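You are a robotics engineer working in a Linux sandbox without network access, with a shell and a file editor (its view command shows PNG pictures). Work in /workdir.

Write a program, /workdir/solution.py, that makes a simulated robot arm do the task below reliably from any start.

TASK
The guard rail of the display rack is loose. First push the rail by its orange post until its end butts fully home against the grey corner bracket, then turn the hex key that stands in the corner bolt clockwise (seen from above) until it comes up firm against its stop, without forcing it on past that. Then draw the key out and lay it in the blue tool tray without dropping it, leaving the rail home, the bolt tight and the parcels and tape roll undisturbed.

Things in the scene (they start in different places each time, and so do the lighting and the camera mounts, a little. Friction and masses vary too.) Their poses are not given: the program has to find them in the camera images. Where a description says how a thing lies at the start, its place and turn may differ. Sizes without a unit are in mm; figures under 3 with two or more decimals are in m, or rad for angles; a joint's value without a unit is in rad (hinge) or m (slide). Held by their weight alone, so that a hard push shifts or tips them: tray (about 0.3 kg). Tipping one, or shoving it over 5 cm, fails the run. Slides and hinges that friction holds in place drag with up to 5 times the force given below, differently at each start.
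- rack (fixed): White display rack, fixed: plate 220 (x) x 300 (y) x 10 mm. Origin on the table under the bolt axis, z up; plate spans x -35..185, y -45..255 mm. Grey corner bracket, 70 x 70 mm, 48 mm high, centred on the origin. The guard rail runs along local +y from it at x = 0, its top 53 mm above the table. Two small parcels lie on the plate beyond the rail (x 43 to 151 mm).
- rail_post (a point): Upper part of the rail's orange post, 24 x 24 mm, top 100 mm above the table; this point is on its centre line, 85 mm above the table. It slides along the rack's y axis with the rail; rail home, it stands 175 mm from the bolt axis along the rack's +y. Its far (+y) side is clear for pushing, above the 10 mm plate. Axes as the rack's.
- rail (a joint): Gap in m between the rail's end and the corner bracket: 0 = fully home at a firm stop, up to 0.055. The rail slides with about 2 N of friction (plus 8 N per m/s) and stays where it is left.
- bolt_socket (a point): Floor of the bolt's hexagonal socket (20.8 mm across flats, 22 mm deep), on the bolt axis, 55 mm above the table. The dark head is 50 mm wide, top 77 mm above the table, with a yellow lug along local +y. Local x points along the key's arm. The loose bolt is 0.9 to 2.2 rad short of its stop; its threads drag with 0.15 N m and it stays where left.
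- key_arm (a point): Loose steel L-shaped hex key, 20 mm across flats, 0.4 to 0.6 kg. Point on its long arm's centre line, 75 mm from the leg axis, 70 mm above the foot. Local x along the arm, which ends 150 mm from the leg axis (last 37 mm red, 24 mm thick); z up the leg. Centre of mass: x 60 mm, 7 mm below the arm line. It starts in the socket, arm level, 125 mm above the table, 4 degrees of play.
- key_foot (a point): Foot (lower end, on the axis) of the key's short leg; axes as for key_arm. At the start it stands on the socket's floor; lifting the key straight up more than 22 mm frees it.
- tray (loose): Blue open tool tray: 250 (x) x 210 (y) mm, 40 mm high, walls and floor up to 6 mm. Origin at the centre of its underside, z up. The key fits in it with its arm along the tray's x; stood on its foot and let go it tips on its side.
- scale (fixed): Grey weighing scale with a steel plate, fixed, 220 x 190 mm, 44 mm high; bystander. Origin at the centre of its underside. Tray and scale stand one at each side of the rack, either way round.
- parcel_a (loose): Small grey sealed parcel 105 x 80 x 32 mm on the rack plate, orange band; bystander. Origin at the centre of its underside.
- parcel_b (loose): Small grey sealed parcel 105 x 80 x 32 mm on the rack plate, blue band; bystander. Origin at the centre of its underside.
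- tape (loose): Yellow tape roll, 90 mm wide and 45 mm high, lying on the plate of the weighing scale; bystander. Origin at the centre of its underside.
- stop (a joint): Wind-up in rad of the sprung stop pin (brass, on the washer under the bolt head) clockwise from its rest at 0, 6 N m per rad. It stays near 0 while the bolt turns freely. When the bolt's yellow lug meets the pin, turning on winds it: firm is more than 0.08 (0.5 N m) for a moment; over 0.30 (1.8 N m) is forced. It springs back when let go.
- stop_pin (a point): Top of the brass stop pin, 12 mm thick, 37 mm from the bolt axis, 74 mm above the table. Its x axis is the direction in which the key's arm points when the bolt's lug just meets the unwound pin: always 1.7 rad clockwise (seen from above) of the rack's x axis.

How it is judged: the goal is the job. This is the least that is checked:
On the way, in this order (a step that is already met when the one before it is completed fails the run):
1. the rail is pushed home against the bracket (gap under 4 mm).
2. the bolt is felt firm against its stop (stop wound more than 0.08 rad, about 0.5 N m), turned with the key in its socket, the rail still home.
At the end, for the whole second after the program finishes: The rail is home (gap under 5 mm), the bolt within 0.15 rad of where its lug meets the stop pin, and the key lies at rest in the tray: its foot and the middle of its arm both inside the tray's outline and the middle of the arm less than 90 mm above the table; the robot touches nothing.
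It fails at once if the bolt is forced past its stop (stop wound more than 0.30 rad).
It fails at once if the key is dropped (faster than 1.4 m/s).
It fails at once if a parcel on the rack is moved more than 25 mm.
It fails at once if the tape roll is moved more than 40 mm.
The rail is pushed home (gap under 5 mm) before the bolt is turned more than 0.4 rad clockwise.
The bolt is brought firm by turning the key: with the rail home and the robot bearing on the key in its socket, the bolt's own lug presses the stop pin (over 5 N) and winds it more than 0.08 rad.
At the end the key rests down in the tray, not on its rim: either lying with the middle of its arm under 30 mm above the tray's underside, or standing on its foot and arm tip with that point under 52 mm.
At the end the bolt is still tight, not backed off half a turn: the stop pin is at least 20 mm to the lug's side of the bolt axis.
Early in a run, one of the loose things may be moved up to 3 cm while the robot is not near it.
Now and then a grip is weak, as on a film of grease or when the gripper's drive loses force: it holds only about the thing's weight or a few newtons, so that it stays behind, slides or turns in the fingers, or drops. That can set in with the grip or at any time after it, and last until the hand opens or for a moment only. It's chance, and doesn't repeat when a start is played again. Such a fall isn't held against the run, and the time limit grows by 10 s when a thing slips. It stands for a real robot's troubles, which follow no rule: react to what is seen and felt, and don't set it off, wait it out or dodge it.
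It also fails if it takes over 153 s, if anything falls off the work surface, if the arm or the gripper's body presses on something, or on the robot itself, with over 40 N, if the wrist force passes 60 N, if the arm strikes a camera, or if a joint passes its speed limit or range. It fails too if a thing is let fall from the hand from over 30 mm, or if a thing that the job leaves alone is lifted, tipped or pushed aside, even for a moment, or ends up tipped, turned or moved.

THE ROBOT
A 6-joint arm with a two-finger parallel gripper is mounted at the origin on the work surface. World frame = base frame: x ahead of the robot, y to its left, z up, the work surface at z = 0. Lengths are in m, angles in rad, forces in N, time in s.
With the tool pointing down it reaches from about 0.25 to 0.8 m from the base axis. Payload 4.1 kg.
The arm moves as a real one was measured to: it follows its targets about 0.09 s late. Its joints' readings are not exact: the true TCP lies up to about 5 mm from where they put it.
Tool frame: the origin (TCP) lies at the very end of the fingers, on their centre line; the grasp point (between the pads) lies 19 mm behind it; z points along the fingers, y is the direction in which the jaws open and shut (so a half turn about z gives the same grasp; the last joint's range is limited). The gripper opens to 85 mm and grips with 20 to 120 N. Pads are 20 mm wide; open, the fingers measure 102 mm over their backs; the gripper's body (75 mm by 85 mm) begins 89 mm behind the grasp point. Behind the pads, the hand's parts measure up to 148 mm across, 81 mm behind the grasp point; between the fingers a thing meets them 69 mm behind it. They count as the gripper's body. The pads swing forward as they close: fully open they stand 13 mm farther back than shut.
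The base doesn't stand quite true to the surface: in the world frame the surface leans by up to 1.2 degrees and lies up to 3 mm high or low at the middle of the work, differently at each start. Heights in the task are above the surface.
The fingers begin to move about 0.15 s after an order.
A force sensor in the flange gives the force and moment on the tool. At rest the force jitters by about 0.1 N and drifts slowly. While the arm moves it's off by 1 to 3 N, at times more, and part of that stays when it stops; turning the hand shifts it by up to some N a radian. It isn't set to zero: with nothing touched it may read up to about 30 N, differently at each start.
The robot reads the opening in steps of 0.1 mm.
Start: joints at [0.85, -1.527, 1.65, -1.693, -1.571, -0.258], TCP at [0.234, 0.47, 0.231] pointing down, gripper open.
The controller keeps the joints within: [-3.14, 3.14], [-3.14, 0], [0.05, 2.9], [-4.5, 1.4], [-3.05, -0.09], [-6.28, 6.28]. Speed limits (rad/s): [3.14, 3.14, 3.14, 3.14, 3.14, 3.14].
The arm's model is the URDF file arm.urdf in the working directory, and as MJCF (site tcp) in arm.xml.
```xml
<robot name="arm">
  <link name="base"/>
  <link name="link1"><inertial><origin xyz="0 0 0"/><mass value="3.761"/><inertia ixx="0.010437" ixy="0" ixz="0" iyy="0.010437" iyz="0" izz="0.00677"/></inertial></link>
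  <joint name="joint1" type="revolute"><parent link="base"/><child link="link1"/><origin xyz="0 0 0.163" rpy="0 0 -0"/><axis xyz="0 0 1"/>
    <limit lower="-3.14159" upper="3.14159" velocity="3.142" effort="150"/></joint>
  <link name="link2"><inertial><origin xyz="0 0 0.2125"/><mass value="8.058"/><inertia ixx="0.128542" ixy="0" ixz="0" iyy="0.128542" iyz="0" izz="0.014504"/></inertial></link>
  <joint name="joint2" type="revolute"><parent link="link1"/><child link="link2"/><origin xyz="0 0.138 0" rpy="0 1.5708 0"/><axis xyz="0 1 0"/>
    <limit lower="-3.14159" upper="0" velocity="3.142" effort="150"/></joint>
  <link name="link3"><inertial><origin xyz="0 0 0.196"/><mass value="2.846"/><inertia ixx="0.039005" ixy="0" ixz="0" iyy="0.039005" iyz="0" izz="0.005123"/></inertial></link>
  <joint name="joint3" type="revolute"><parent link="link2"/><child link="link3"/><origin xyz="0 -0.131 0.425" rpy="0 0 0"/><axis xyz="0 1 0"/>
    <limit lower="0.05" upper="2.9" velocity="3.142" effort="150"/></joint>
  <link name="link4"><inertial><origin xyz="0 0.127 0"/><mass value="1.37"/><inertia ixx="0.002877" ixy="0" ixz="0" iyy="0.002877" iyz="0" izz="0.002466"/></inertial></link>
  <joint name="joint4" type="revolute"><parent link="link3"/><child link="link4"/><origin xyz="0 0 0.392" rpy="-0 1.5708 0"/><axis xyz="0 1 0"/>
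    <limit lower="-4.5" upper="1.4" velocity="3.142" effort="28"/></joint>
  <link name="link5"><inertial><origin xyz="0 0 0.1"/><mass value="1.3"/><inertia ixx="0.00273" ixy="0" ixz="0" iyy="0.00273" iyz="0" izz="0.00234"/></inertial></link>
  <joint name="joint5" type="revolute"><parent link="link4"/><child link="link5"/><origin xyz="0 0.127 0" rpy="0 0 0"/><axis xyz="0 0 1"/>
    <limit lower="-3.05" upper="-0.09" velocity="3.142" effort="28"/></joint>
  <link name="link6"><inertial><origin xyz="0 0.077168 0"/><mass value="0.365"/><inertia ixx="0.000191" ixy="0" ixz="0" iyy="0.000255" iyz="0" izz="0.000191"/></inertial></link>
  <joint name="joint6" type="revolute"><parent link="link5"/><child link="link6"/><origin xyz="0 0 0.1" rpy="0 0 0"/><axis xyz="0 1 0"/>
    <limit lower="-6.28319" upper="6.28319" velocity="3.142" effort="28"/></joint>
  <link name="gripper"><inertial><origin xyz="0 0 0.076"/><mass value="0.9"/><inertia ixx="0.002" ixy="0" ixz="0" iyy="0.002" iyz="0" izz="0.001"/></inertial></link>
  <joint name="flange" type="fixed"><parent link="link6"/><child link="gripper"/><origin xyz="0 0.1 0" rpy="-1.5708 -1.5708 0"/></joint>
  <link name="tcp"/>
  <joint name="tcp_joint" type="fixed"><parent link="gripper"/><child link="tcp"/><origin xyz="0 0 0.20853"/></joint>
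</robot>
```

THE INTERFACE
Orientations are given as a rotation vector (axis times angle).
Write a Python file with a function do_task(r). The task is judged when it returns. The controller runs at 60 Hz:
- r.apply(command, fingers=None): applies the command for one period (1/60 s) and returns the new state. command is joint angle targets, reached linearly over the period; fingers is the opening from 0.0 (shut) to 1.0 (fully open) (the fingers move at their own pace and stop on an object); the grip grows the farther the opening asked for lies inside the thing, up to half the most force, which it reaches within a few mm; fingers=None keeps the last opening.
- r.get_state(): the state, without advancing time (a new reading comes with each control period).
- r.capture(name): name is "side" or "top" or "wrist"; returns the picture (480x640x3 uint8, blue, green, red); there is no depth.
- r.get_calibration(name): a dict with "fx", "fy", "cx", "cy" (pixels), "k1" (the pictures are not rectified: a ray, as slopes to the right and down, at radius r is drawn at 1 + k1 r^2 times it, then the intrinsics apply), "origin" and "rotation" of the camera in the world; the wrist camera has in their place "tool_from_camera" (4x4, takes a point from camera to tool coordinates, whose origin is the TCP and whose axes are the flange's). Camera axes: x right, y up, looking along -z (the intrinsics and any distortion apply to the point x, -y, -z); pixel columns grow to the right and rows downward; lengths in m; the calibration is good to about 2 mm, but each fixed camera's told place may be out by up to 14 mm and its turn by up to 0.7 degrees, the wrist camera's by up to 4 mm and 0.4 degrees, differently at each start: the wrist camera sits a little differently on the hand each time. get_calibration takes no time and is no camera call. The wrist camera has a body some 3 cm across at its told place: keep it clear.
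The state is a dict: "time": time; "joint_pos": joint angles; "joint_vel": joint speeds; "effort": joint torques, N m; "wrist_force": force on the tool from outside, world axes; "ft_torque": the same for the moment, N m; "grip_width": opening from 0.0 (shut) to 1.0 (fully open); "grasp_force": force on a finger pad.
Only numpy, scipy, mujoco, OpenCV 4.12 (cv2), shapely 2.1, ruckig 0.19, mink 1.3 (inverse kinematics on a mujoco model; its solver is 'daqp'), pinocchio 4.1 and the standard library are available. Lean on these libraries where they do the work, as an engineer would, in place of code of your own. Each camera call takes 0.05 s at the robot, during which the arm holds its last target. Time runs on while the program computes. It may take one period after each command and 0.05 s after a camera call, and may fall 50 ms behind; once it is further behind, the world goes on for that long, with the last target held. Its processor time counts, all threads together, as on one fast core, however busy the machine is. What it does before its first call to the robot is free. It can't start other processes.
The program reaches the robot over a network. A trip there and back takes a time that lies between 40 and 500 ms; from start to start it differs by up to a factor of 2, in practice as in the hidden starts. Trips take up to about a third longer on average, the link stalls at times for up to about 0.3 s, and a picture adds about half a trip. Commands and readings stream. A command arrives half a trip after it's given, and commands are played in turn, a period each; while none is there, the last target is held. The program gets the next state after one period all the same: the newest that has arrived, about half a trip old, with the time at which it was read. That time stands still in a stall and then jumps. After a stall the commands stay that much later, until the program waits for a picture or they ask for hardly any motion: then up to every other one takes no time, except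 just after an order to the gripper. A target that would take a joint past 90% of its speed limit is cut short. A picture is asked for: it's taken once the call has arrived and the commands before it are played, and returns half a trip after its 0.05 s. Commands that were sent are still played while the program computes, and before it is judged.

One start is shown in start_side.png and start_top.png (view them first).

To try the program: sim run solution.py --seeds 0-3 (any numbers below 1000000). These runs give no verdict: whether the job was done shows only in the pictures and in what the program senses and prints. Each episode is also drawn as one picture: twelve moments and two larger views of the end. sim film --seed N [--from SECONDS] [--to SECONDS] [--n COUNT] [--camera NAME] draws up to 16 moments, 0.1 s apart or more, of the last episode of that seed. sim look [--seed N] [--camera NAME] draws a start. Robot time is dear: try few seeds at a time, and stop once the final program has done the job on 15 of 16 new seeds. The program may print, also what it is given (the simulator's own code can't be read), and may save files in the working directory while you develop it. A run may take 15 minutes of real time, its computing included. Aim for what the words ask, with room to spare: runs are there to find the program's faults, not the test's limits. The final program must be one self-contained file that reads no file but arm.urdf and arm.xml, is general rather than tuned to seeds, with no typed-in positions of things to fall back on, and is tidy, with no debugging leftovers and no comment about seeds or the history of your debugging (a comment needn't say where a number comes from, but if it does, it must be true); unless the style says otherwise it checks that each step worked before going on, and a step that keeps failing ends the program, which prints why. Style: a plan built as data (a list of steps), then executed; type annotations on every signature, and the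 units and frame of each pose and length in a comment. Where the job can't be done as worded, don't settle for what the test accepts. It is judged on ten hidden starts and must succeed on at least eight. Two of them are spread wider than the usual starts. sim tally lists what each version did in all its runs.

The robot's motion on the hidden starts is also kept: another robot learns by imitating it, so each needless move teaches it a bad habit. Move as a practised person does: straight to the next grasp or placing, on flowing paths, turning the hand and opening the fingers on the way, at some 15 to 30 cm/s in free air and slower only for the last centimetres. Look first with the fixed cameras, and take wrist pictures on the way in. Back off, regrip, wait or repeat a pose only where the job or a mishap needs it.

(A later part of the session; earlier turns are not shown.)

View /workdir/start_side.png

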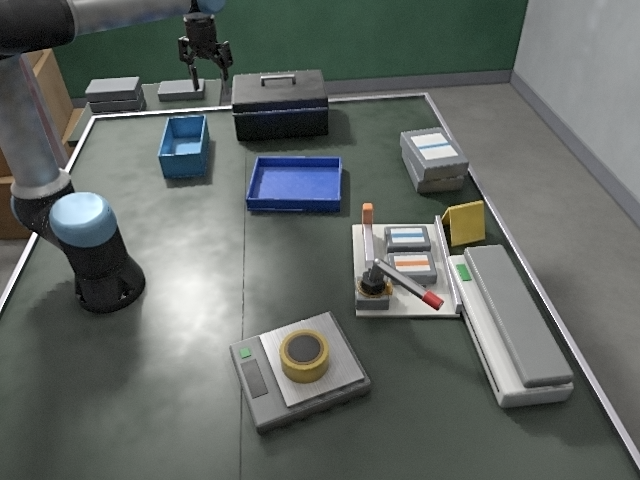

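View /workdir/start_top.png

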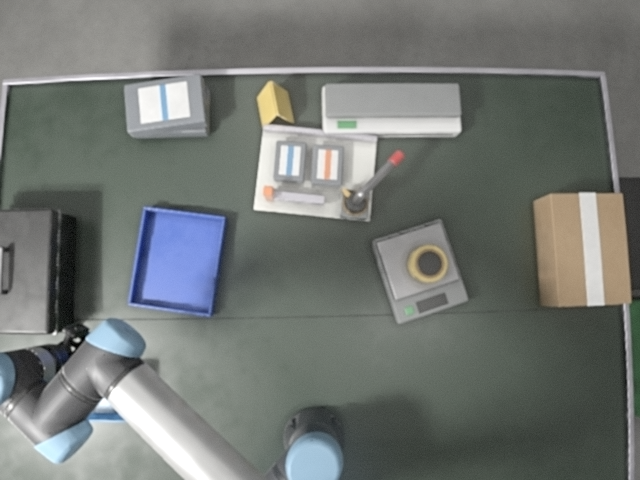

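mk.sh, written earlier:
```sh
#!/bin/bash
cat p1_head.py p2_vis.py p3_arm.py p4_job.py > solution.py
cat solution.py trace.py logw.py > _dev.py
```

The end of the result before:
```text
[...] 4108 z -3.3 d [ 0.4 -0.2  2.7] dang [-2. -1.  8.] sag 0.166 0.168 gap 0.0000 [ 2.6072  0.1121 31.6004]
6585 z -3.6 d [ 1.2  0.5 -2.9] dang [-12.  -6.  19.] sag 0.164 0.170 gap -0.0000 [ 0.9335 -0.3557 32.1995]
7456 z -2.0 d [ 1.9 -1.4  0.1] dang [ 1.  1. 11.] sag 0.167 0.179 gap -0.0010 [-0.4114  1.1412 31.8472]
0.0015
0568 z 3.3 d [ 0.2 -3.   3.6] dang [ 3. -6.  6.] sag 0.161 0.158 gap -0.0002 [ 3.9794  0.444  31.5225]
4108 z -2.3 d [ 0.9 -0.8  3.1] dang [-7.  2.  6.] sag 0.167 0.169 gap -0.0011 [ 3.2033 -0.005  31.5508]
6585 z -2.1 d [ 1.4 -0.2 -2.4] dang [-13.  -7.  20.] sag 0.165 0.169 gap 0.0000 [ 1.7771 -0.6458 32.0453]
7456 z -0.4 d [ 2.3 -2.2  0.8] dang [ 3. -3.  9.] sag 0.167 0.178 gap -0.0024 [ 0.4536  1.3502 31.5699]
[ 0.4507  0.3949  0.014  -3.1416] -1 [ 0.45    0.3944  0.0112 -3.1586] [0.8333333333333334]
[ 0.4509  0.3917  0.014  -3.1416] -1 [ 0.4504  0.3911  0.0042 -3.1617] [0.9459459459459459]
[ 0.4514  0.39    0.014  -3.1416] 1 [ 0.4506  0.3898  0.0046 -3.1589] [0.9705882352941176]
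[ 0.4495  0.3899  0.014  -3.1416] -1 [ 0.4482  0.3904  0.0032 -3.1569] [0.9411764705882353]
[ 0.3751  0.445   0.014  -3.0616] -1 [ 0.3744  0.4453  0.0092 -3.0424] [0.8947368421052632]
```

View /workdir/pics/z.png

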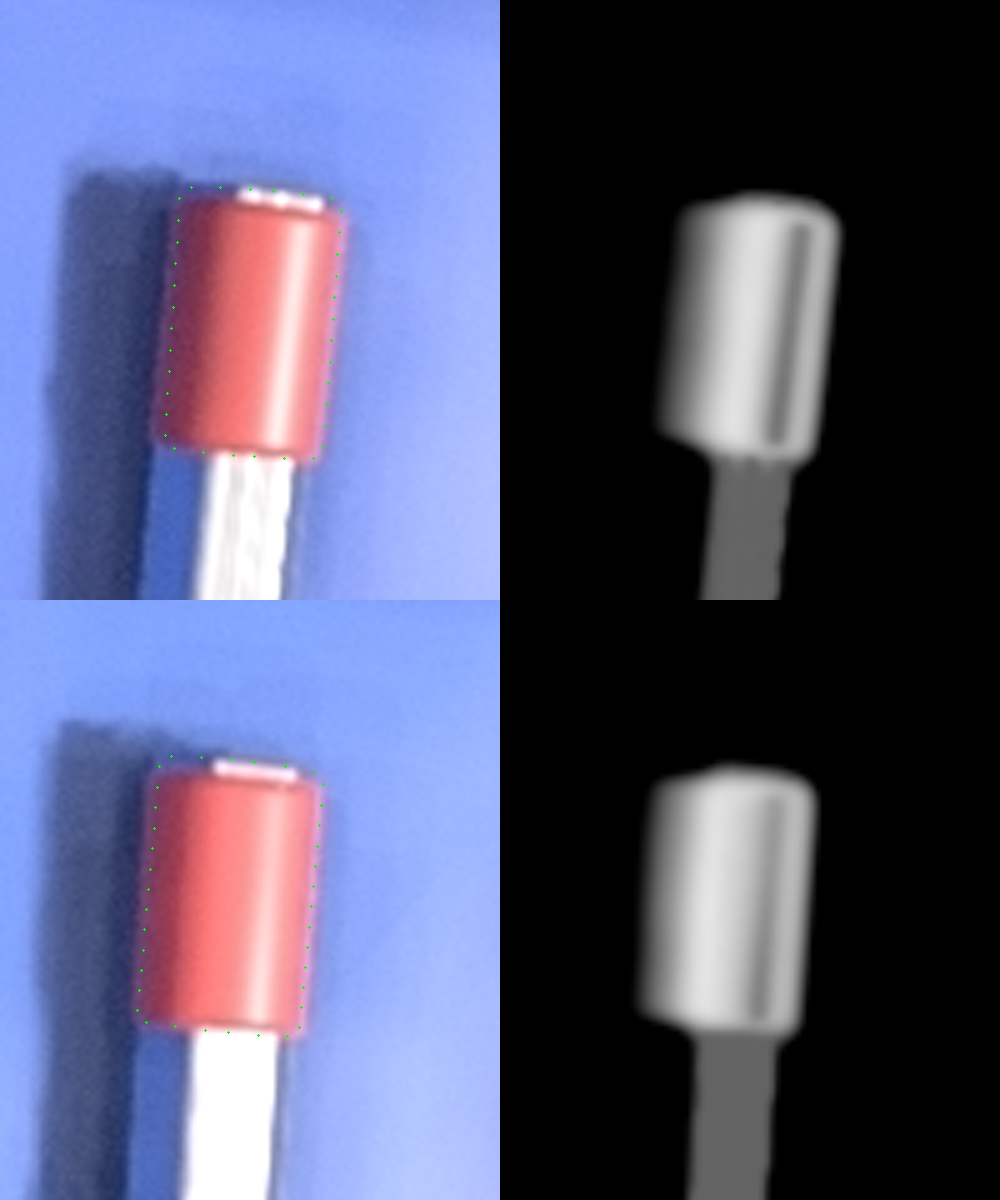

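```bash
cd /workdir; cat > ed.py <<'E'
def sub(f,*pairs):
    s=open(f).read()
    for a,b in zip(pairs[::2],pairs[1::2]):
        assert a in s,(f,a);s=s.replace(a,b)
    open(f,'w').write(s)
def between(f,a,b,new):
    s=open(f).read();i=s.index(a);j=s.index(b,i) if b else len(s);open(f,'w').write(s[:i]+new+s[j:])
E
python - <<'E'
from ed import *
sub('p1_head.py',"0.033, 0.052","0.0323, 0.052","0.040, 0.005","0.040, 0.006",
'''class StepFailed(Exception):
    """A step of the plan did not have its intended effect."""
''','''class StepFailed(Exception):
    """A step of the plan did not have its intended effect."""


class OutOfReach(Exception):
    """A path needs more than the joints' range or speed."""
''')
sub('p3_arm.py','raise StepFailed("the path leaves the arm\'s reach")','raise OutOfReach("the path leaves the arm\'s reach")')
sub('p2_vis.py','''            "red": red''','''            "rosy": red - green,\n            "red": red''','*p[7:]), "red")','*p[7:]), "rosy")',
'Part(box(PLATE_X, PLATE_Y, (0.6 * PLATE_TOP, PLATE_TOP)), lambda p: frame(*p[:6]), "light",','Part(box(inset(*PLATE_X), inset(*PLATE_Y), (0.6 * PLATE_TOP, PLATE_TOP - BEVEL / 2)),\n                  lambda p: frame(*p[:6]), "light",',
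'box((-1, 1), (-1, 1), (0.05, POST_TOP - BEVEL)) * [POST_HALF - BEVEL, POST_HALF - BEVEL, 1]','box(inset(-POST_HALF, POST_HALF), inset(-POST_HALF, POST_HALF), (0.05, POST_TOP - BEVEL))',
'box((-TRAY_HALF[0], TRAY_HALF[0]), (-TRAY_HALF[1], TRAY_HALF[1]), (0, TRAY_RIM))','box(*(inset(-half, half) for half in TRAY_HALF), (0, TRAY_RIM))',
'height, 0.04, lean','height, 3 * lean + 0.004, lean','place=0.01, height=0.002, lean=0.002','place=0.01, height=0.002, lean=0.012')
sub('p1_head.py','def circle(','''def inset(low: float, high: float) -> tuple[float, float]:
    """Bounds (m) as they appear on a part with rounded edges."""
    return low + BEVEL, high - BEVEL


def circle(''')
between('p2_vis.py','def fit_loose_key',None,'''def fit_loose_key(view: View, height: float) -> tuple[Array, float] | None:
    """As find_loose_key, in a close view, with the key's height taken from the size of its sleeve."""
    sleeve = Part(SLEEVE - [SLEEVE_MIDDLE, 0, 0], lambda params: frame(*params), "rosy")
    found = find_loose_key(view, height)
    for _ in range(2):
        if found is not None:
            guess = pose_of(found[0] @ frame(x=SLEEVE_MIDDLE))[:4]
            params, _ = fit_outlines(view, [sleeve], guess, np.array([0.02, 0.02, 0.02, 0.01]), 2)
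            found = find_loose_key(view, params[2])
    return found

''')
sub('p4_job.py','hand @ held(p), "red")','hand @ held(p), "rosy")','height=0.002, lean=0.004','height=0.002, lean=0.002',
"SLEEVE_RADIUS + 0.008","SLEEVE_RADIUS + 0.012",
"clear = raised(rest, 0.005 + job.doubt)\n    still_turning = 0.0\n","clear = raised(rest, 0.008 + job.doubt)\n","        nonlocal still_turning\n","",
"Leg(raised(rest, 0.004), 0.02), Leg(raised(rest, -0.014), 0.009)]","Leg(raised(rest, 0.007), 0.011), Leg(raised(rest, -0.014), 0.007)]",
"job.tray[3], job.rack.pose[4:] * 0]","job.tray[3], 0, 0]",
'''            if step.recover is not None:
                step.recover(job)
''','''            if step.recover is not None:
                step.recover(job)
''',
'''    execute(build_plan(), Job(Arm(r)))''','''    try:
        execute(build_plan(), Job(Arm(r)))
    except OutOfReach as failure:
        print(f"Stopping: {failure}.")''')
E
./mk.sh; cat > t.py <<'E'
exec(open('dev.py').read())
V={t:views(t) for t in('6585','7456')}
for t,i in(('6585',4),('6585',7),('6585',9),('6585',11),('7456',4)):
  for h in(.014,-.01,.04):
    k,s=fit_loose_key(V[t][i],h);print(pose_of(k)[:4],s,end='   ')
  print()
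print(find_loose_key(V['6585'][6],.014))
E
python t.py;  sim run _dev.py --seeds 4-7
```

```text
[ 0.5823  0.3969  0.0068 -3.1416] -1   [ 0.5824  0.3984  0.0011 -3.1416] -1   [0.5821 0.391  0.0263 3.1384] -1   
[ 0.5821  0.391   0.0035 -3.1416] -1   [ 0.582   0.3909  0.0017 -3.1416] -1   [ 0.5821  0.3911  0.0048 -3.1416] -1   
[ 0.5826  0.3897  0.0085 -3.1416] 1   [ 0.5823  0.3895  0.003  -3.1416] 1   [ 0.5827  0.3898  0.0105 -3.1416] 1   
[ 0.5807  0.3899  0.0109 -3.1416] -1   [ 0.5802  0.3898  0.0047 -3.1416] -1   [ 0.5812  0.39    0.0163 -3.1416] -1   
[ 0.5065  0.453   0.0233 -3.0616] -1   [ 0.5055  0.46   -0.003  -3.0616] -1   [ 0.5066  0.4526  0.0251 -3.0616] -1   
(array([[-0.9992,  0.04  ,  0.    ,  0.5977],
       [-0.04  , -0.9992,  0.    ,  0.4213],
       [ 0.    ,  0.    ,  1.    ,  0.014 ],
       [ 0.    ,  0.    ,  0.    ,  1.    ]]), -1)
seed 4: ran (32.09 s, 0.82 s of it while the program computed)
  peaks (forces smoothed over 0.04 s; joint_speed as a share of its limit): {'wrist_N': 24.81, 'joint_speed': 0.61}
  printed:
    0.0 survey tray [ 0.5087  0.4286  0.0003 -0.004   0.     -0.    ] held None doubt 0.0
    4.4 look_at_rack [ 0.5867 -0.0888  0.0022 -0.1776  0.0237 -0.0081] gap 0.0429 ang 0.330 sag 0.165 rise -0.0001 socket cam [-0.0008  0.0004 -0.003 ]
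    8.8 push_rail at -3.7mm
    11.5 find_key [ 0.5872 -0.09    0.0029 -0.1761  0.0235 -0.008 ] gap -0.0012 ang 0.332 sag 0.172 rise -0.0001 socket cam [-0.0008  0.0004 -0.003 ]
    18.9 tighten drag 0.26 reached -2.240 slack -1.790 F 8.8
    24.0 look_at_tray tray [ 0.5296  0.4252  0.0029  0.0067  0.004  -0.0015] held [-0.0625 -0.0002  0.026  -0.0009  0.1798  0.0001] doubt 0.0
    26.8 set_key_down touch 1.3mm
    30.3 release_key [ 0.0674  0.0251  0.0189 -3.0683]
    Done after 30.3 s: rail home, bolt tight, key in the tray.
    tag 0605
seed 5: ran (35.17 s, 0.6 s of it while the program computed)
  peaks (forces smoothed over 0.04 s; joint_speed as a share of its limit): {'wrist_N': 24.41, 'joint_speed': 0.7}
  printed:
    0.0 survey tray [ 0.4174 -0.2922  0.0005  0.0424 -0.      0.    ] held None doubt 0.0
    4.2 look_at_rack [ 0.5772 -0.0632 -0.0023 -0.0933  0.0083  0.0049] gap 0.0253 ang -0.712 sag 0.160 rise -0.0000 socket cam [-0.0027 -0.0005 -0.0013]
    8.0 push_rail at -3.4mm
    10.9 find_key [ 0.5779 -0.0635 -0.0043 -0.096   0.0082  0.0048] gap 0.0000 ang -0.739 sag 0.156 rise -0.0000 socket cam [-0.0027 -0.0005 -0.0013]
    17.1 tighten drag 0.10 reached -2.239 slack -1.781 F 11.3
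    19.1 s: could not carry the key to the tray: the key slipped from the fingers
    20.9 find_key [ 0.5786 -0.063  -0.0048 -0.0886  0.0081  0.0048] gap 0.0000 ang -1.786 sag 0.153 rise -0.0017 socket cam [-0.0027 -0.0005 -0.0013]
    26.6 look_at_tray tray [ 0.3976 -0.2808 -0.005   0.0537 -0.0017  0.0096] held [-0.0585 -0.0004  0.0255  0.0017  0.1639 -0.0091] doubt 0.0
    29.9 set_key_down touch -1.4mm
    33.3 release_key [ 0.0706 -0.0149  0.0002  3.0879]
    Done after 33.3 s: rail home, bolt tight, key in the tray.
    tag 7304
seed 6: ran (27.98 s, 0.76 s of it while the program computed)
  peaks (forces smoothed over 0.04 s; joint_speed as a share of its limit): {'wrist_N': 22.53, 'joint_speed': 0.52}
  printed:
    0.0 survey tray [ 0.4731  0.4217  0.      0.0768 -0.     -0.0001] held None doubt 0.0
    3.4 look_at_rack [ 0.4567 -0.0167  0.0019 -0.05    0.0202 -0.0001] gap 0.0541 ang 0.106 sag 0.161 rise -0.0000 socket cam [ 0.0001 -0.001   0.0041]
    7.7 push_rail at -3.7mm
    10.1 find_key [ 0.4574 -0.0172  0.0026 -0.051   0.0199  0.0005] gap -0.0018 ang 0.085 sag 0.163 rise -0.0001 socket cam [ 0.0001 -0.001   0.0041]
    16.4 tighten drag 0.36 reached -2.127 slack -1.760 F 12.3
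    21.1 look_at_tray tray [ 0.5019  0.4234  0.0032  0.0826  0.007  -0.0012] held [-0.0592  0.      0.0276  0.0004  0.2183  0.0022] doubt 0.0
    23.5 set_key_down touch 2.3mm
    26.4 release_key [ 0.0677  0.0278  0.0213 -3.0242]
    Done after 26.4 s: rail home, bolt tight, key in the tray.
    tag 8846
seed 7: ran (32.55 s, 0.85 s of it while the program computed)
  peaks (forces smoothed over 0.04 s; joint_speed as a share of its limit): {'wrist_N': 22.76, 'joint_speed': 0.62}
  printed:
    0.0 survey tray [ 0.4257 -0.4037  0.0008 -0.1377  0.     -0.    ] held None doubt 0.0
    3.7 look_at_rack [ 0.5329 -0.0319  0.0018 -0.1125  0.0055  0.0015] gap 0.0323 ang 0.234 sag 0.162 rise 0.0000 socket cam [0.0003 0.0015 0.0006]
    7.8 push_rail at -3.6mm
    10.3 find_key [ 0.5343 -0.0325  0.0039 -0.1117  0.0055  0.0021] gap -0.0023 ang 0.227 sag 0.174 rise -0.0001 socket cam [0.0003 0.0015 0.0006]
    17.4 tighten drag 0.17 reached -2.205 slack -1.788 F 7.8
    21.2 look_at_tray tray [ 0.4136 -0.407  -0.0051 -0.133  -0.0069  0.0125] held [-0.0616 -0.0001  0.0271  0.0008  0.2076  0.0034] doubt 0.0
    24.1 set_key_down touch 0.8mm
    27.3 release_key [ 0.0648 -0.0097  0.067   3.1413]
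    27.3 s: could not let the key go: the key does not show down in the tray
    30.8 find_key [ 0.5343 -0.0325  0.0039 -0.1117  0.0055  0.0021] gap -0.0023 ang -1.788 sag 0.160 rise -0.0001 tray cam [0.0003 0.0015 0.0006]
    Done after 30.8 s: rail home, bolt tight, key in the tray.
    tag 5561
seed 4 drawn, picture: /workdir/pics/film_28_4.png
seed 5 drawn, picture: /workdir/pics/film_28_5.png
seed 6 drawn, picture: /workdir/pics/film_28_6.png
seed 7 drawn, picture: /workdir/pics/film_28_7.png
4 run
```

```bash
cd /workdir; python plot.py 7304 11 27; cat > t.py <<'E'
exec(open('dev.py').read())
o=[]
for t,i in(('5561',4),('7304',5),('8846',4),('0605',4)):
    v=views(t)[i];k,s=fit_loose_key(v,.014);print(pose_of(k))
    pt=[Part(SLEEVE,lambda p:k,'rosy')];c=v.project(moved(k,[.1,0,0])).astype(int)*4
    o.append(np.vstack([draw(v.im,v,pt,0,4)[c[1]-350:c[1]+150,c[0]-200:c[0]+200],cv2.resize(cv2.cvtColor(np.clip(v.channels['rosy']+100,0,255).astype(np.uint8),8),None,fx=4,fy=4)[c[1]-350:c[1]+150,c[0]-200:c[0]+200]]))
cv2.imwrite('pics/z2.png',np.hstack(o))
E
python t.py
```

View /workdir/pics/z2.png

View /workdir/pics/z.png

```text
[ 0.47   -0.4667  0.0011  2.7384  0.      0.    ]
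[ 0.4688 -0.2918 -0.0043 -3.1416  0.      0.    ]
[ 0.5691  0.4437  0.0146 -3.0616  0.      0.    ]
[ 0.5973  0.4437  0.0089 -3.1416  0.      0.    ]
```

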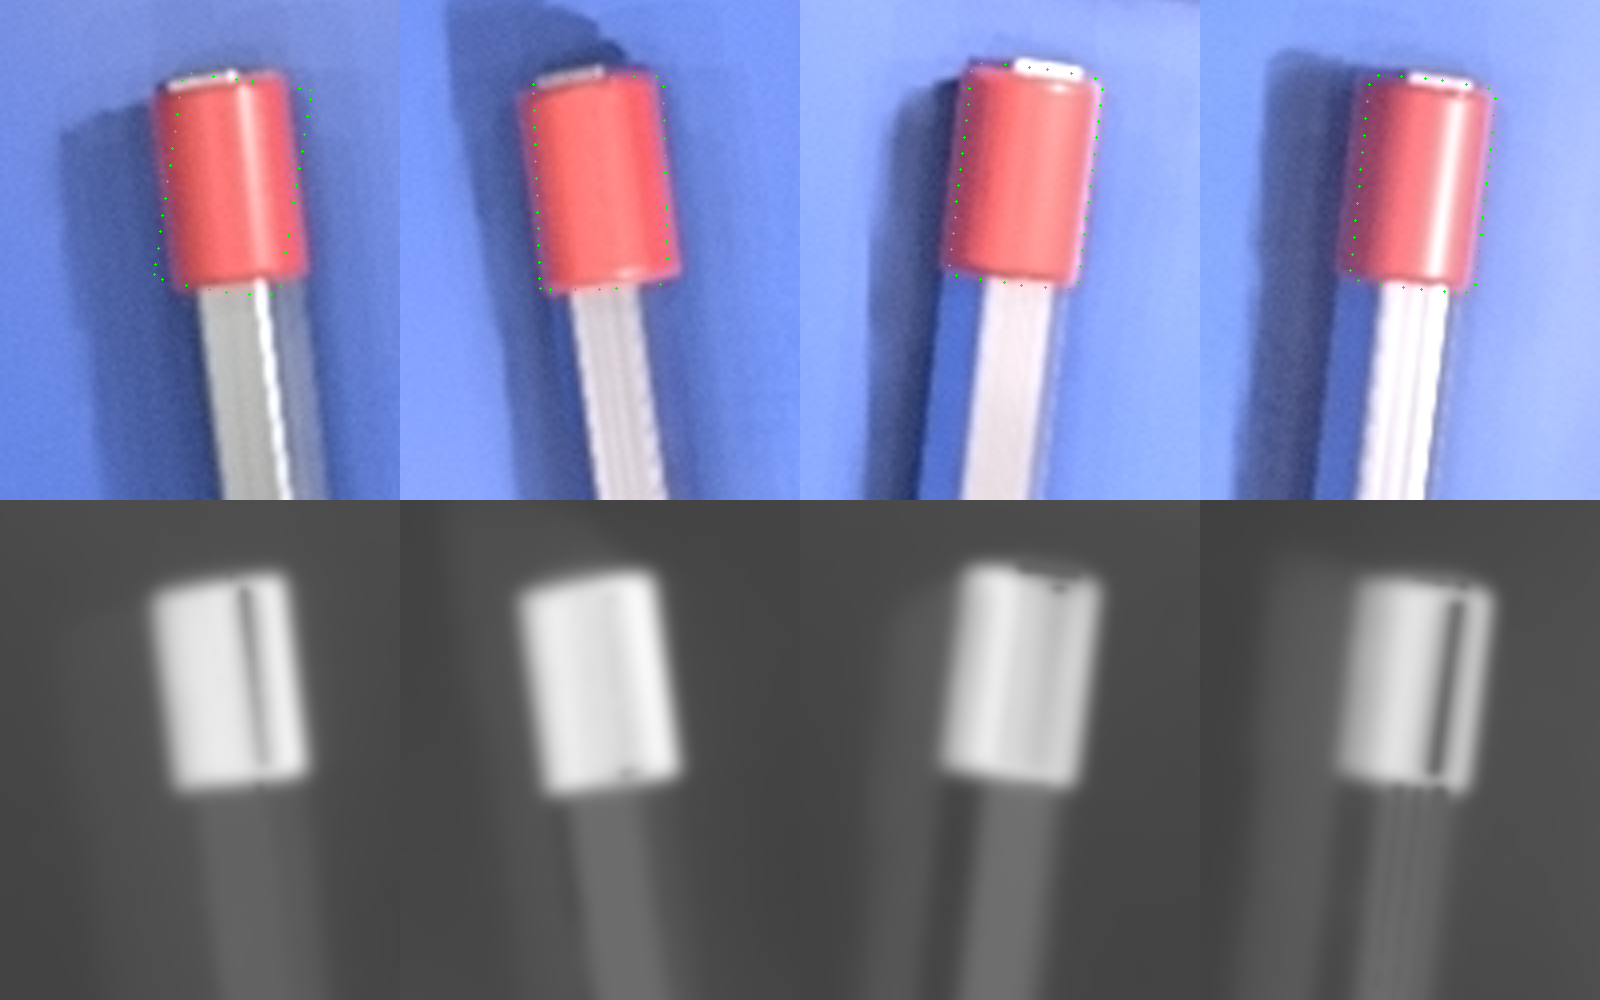

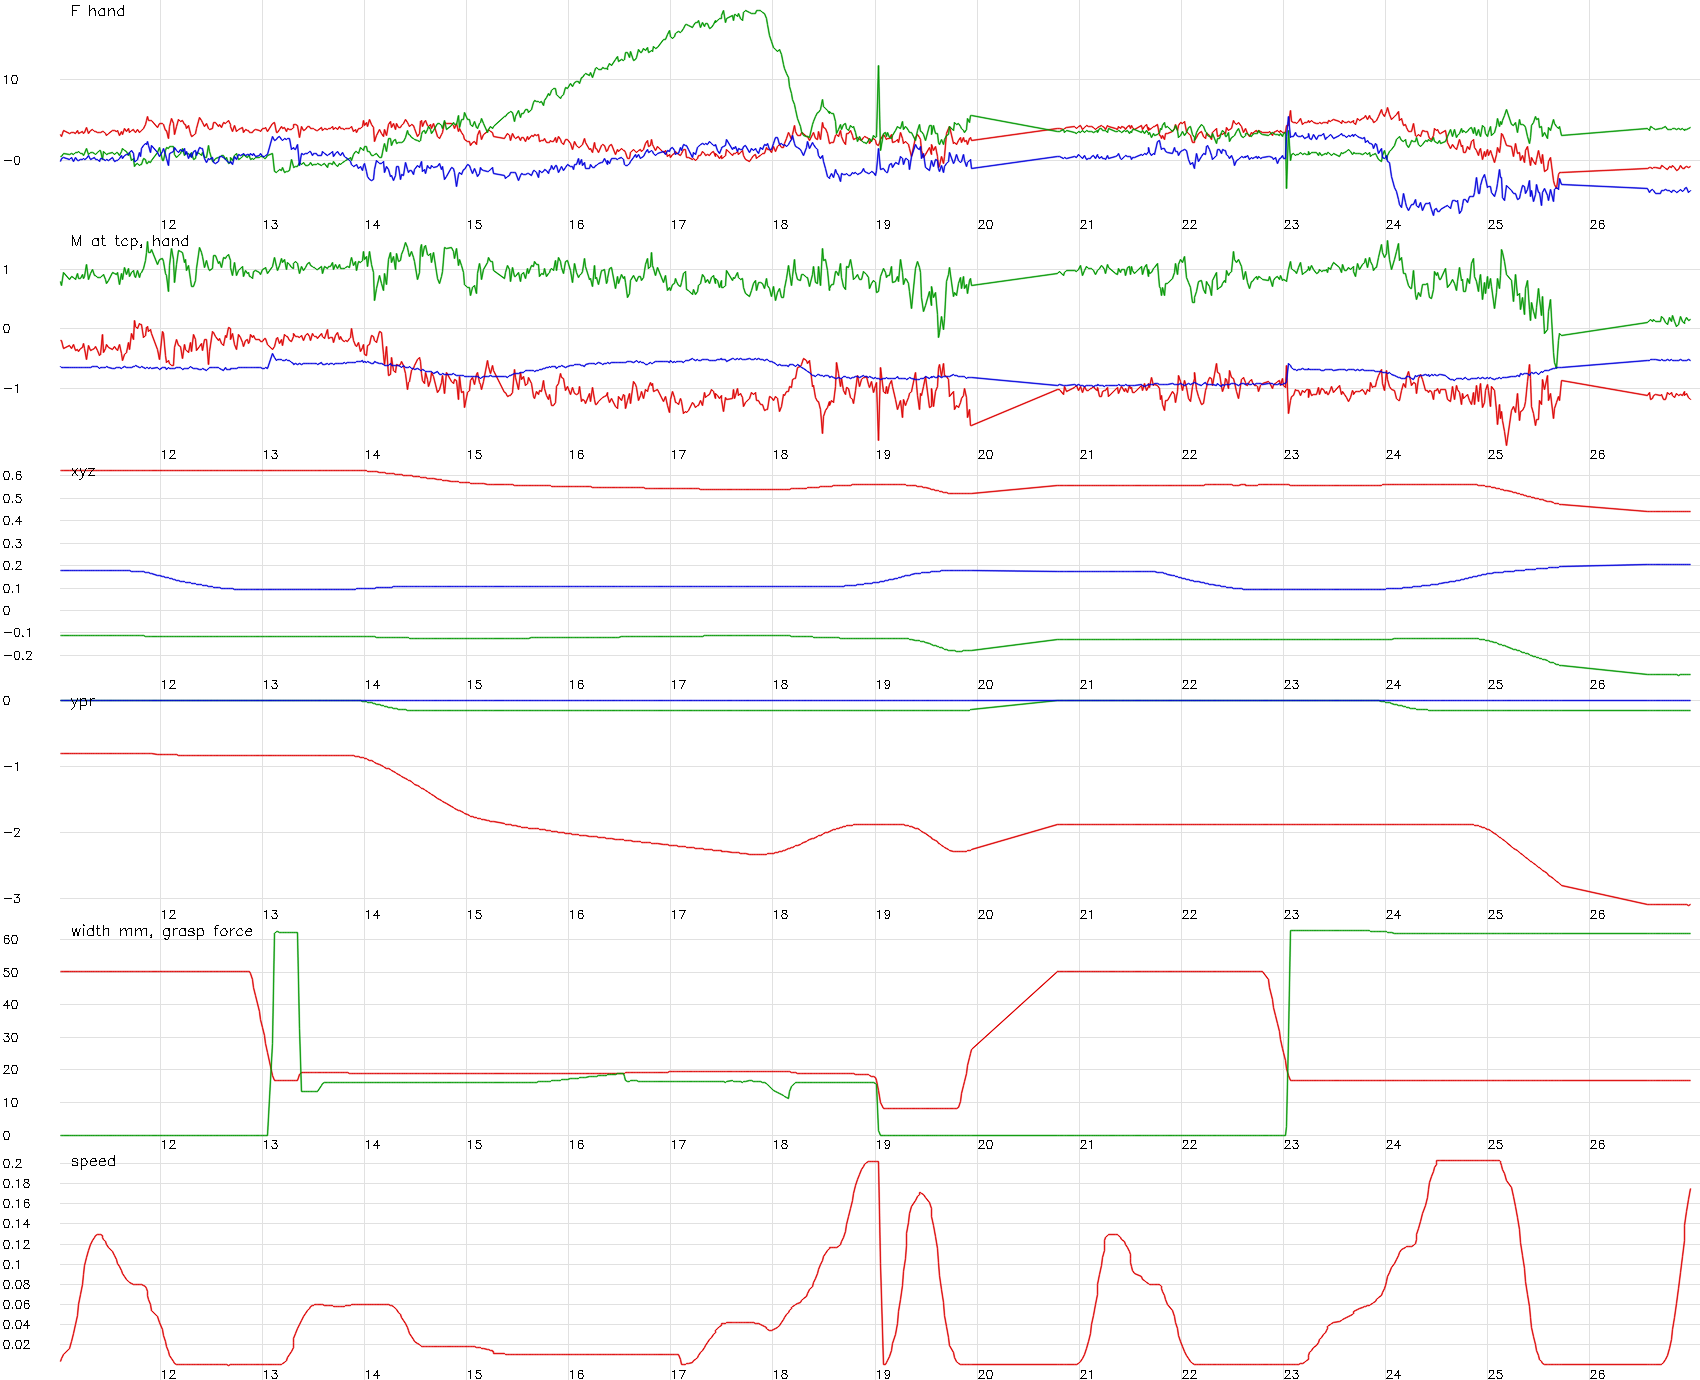

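```bash
cd /workdir; python - <<'E'
from ed import *
sub('p1_head.py','(0.113, 0.150), 0.012','(0.113, 0.149), 0.012')
between('p2_vis.py','def find_loose_key',None,'''def sleeve_patches(view: View, min_pixels: int) -> list[Array]:
    """Pixels (n, 2) of each patch that is red rather than orange, largest first."""
    return [patch for patch in view.blobs("rosy", 40, min_pixels)
            if np.median(view.read("red", patch[:2000, None])) > 20]


def bar_contrast(view: View, arm: Array, line: Array, across: Sequence[float]) -> float:
    """How much a steel bar along the line (m, in the frame arm) stands out from both its sides."""
    offsets = np.array([-0.018, -0.006, 0, 0.006, 0.018])[:, None, None] * across
    pixels = view.project(moved(arm, line + offsets))
    values = np.stack([view.read(name, pixels) for name in ("light", "warm", "blue", "green")], -1)
    steps = np.abs(values[[0, 4], None] - values[None, 1:4]) @ [0.5, 1, 1, 3]
    return float(np.mean(np.minimum(steps.mean(1).min(0), 60) * view.sees(pixels[2])))


def find_loose_key(view: View, height: float, close: bool) -> tuple[Array, int] | None:
    """A key lying at about z = height (m, world frame), or None if it is not in view.

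    Returns the frame of its arm (z upwards) and the side (+1 or -1 along y) to which its leg lies.
    In a close view, the sleeve's shape gives the heading and its size the true height.
    """
    def area(pixels: Array) -> float:
        return cv2.contourArea(cv2.convexHull(pixels.astype(np.float32)))

    for patch in sleeve_patches(view, 15)[:3]:
        points = view.on_level(patch, height)
        sleeve = points.mean(0)
        if not (0.02 < np.ptp(points, axis=0).max() < 0.09 and sleeve[0] > 0 and np.hypot(*sleeve[:2]) < 0.95):
            continue
        headings = np.arange(-np.pi, np.pi, 0.04)
        if close:
            dx, dy = np.linalg.eigh(np.cov(points[:, :2].T))[1][:, 1]
            headings = np.arctan2(dy, dx) + np.array([0, np.pi])
            expected = view.project(moved(frame(*sleeve, headings[0]), SLEEVE - [SLEEVE_MIDDLE, 0, 0]))
            eye = view.camera[:3, 3]
            sleeve = eye + (sleeve - eye) * np.sqrt(area(expected) / area(patch))
        shank = np.linspace([0.005, 0, 0], [SLEEVE_X[0] - 0.008, 0, 0], 12)
        leg = np.linspace([0, 0.02, 0], [0, KEY_LEG - 0.005, 0], 8)
        arm = max((frame(*sleeve, heading) @ frame(x=-SLEEVE_MIDDLE) for heading in headings),
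                  key=lambda trial: bar_contrast(view, trial, shank, (0, 1, 0)))
        return arm, max((1, -1), key=lambda side: bar_contrast(view, arm, side * leg, (1, 0, 0)))
    return None

''')
sub('p2_vis.py','view.blobs("red", 25, 20)[:4]','sleeve_patches(view, 20)[:4]')
sub('p4_job.py','view.blobs("red", 25, 200)[:1]','sleeve_patches(view, 200)[:1]',
'find_loose_key(arm.fixed_view(name), height)','find_loose_key(arm.fixed_view(name), height, close=False)',
'fit_loose_key(view, height)','find_loose_key(view, height, close=True)',
'fit_loose_key(arm.wrist_view(), job.tray[2] + TRAY_FLOOR + SLEEVE_RADIUS)','find_loose_key(arm.wrist_view(), job.tray[2] + TRAY_FLOOR + SLEEVE_RADIUS, close=True)',
'side: float','side: int','< 0.032','< 0.9 * TRAY_RIM','STOP_ANGLE - 0.62','STOP_ANGLE - 0.68','max(float(np.median(free)), 0.1)','float(np.median(free))')
E
cat > t.py <<'E'
exec(open('dev.py').read())
for t,I,z in(('5561',(4,),-.005),('7304',(5,),-.005),('8846',(4,),.003),('0605',(4,),.003),('6585',(4,7,9,11),-.001),('7456',(4,),-.002)):
  V=views(t)
  for i in I:
    for h in(.014,.04):
        k,s=find_loose_key(V[i],h,True);print(pose_of(k)[:4]-[0,0,z,0],s,end='   ')
    print()
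D=[pickle.load(open(f'data/s{i}.pkl','rb')) for i in range(18)]
for d in D: r=find_rack(topview(d['top'],d['ctop']));print(r.pose[[0,1,3,4,5]],round(r.key_angle,2),round(r.gap,3))
E
python t.py
```

```text
[ 0.4794 -0.4284  0.0174  3.021 ] 1   [ 0.4794 -0.4285  0.017   3.021 ] 1   
[ 0.4674 -0.2744  0.0185 -3.034 ] 1   [ 0.4674 -0.2745  0.0181 -3.034 ] 1   
[ 0.5686  0.4449  0.0168 -3.0349] -1   [ 0.5686  0.4451  0.0163 -3.0349] -1   
[0.5966 0.4371 0.0094 3.111 ] -1   [0.5966 0.4372 0.0089 3.111 ] -1   
[0.5814 0.3841 0.012  3.0639] -1   [0.5814 0.3843 0.0115 3.0639] -1   
[0.5814 0.3816 0.0176 3.0665] -1   [0.5814 0.3816 0.0172 3.0665] -1   
[0.5819 0.3804 0.0185 3.0682] 1   [0.5819 0.3804 0.0186 3.0682] 1   
[0.58   0.3802 0.0161 3.0693] -1   [0.58   0.3802 0.0162 3.0693] -1   
[ 0.5052  0.4583  0.0115 -3.0419] -1   [ 0.5052  0.4585  0.011  -3.0419] -1   
[ 0.5749 -0.113  -0.2182 -0.0011  0.0054] -0.09 0.052
[ 0.5925  0.0335  0.198  -0.0009  0.0047] -0.08 0.034
[ 0.5177 -0.0641  0.04   -0.0021  0.0037] 0.15 0.026
[ 0.5735 -0.0671 -0.1108 -0.0012  0.0048] -0.71 0.029
[ 0.4898 -0.2044 -0.175  -0.0001  0.0033] -0.46 0.041
[ 0.5744 -0.0919 -0.1923 -0.0002  0.0004] 0.34 0.042
[ 0.4539 -0.0251 -0.0449  0.0004  0.0044] 0.09 0.056
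[ 0.5203 -0.056   0.1286  0.0006  0.0033] -0.67 0.05
[ 0.5324 -0.0381 -0.1178 -0.0023  0.0031] 0.25 0.033
[ 0.5942 -0.1073  0.1171  0.0006  0.0005] -0.75 0.047
[ 0.5839 -0.118  -0.16   -0.0003  0.0046] -0.25 0.043
Traceback (most recent call last):
  File "/workdir/t.py", line 9, in <module>
    for d in D: r=find_rack(topview(d['top'],d['ctop']));print(r.pose[[0,1,3,4,5]],round(r.key_angle,2),round(r.gap,3))
                  ~~~~~~~~~^^^^^^^^^^^^^^^^^^^^^^^^^^^^^
  File "<string>", line 359, in find_rack
StepFailed: no rack with key and post in the top view
```

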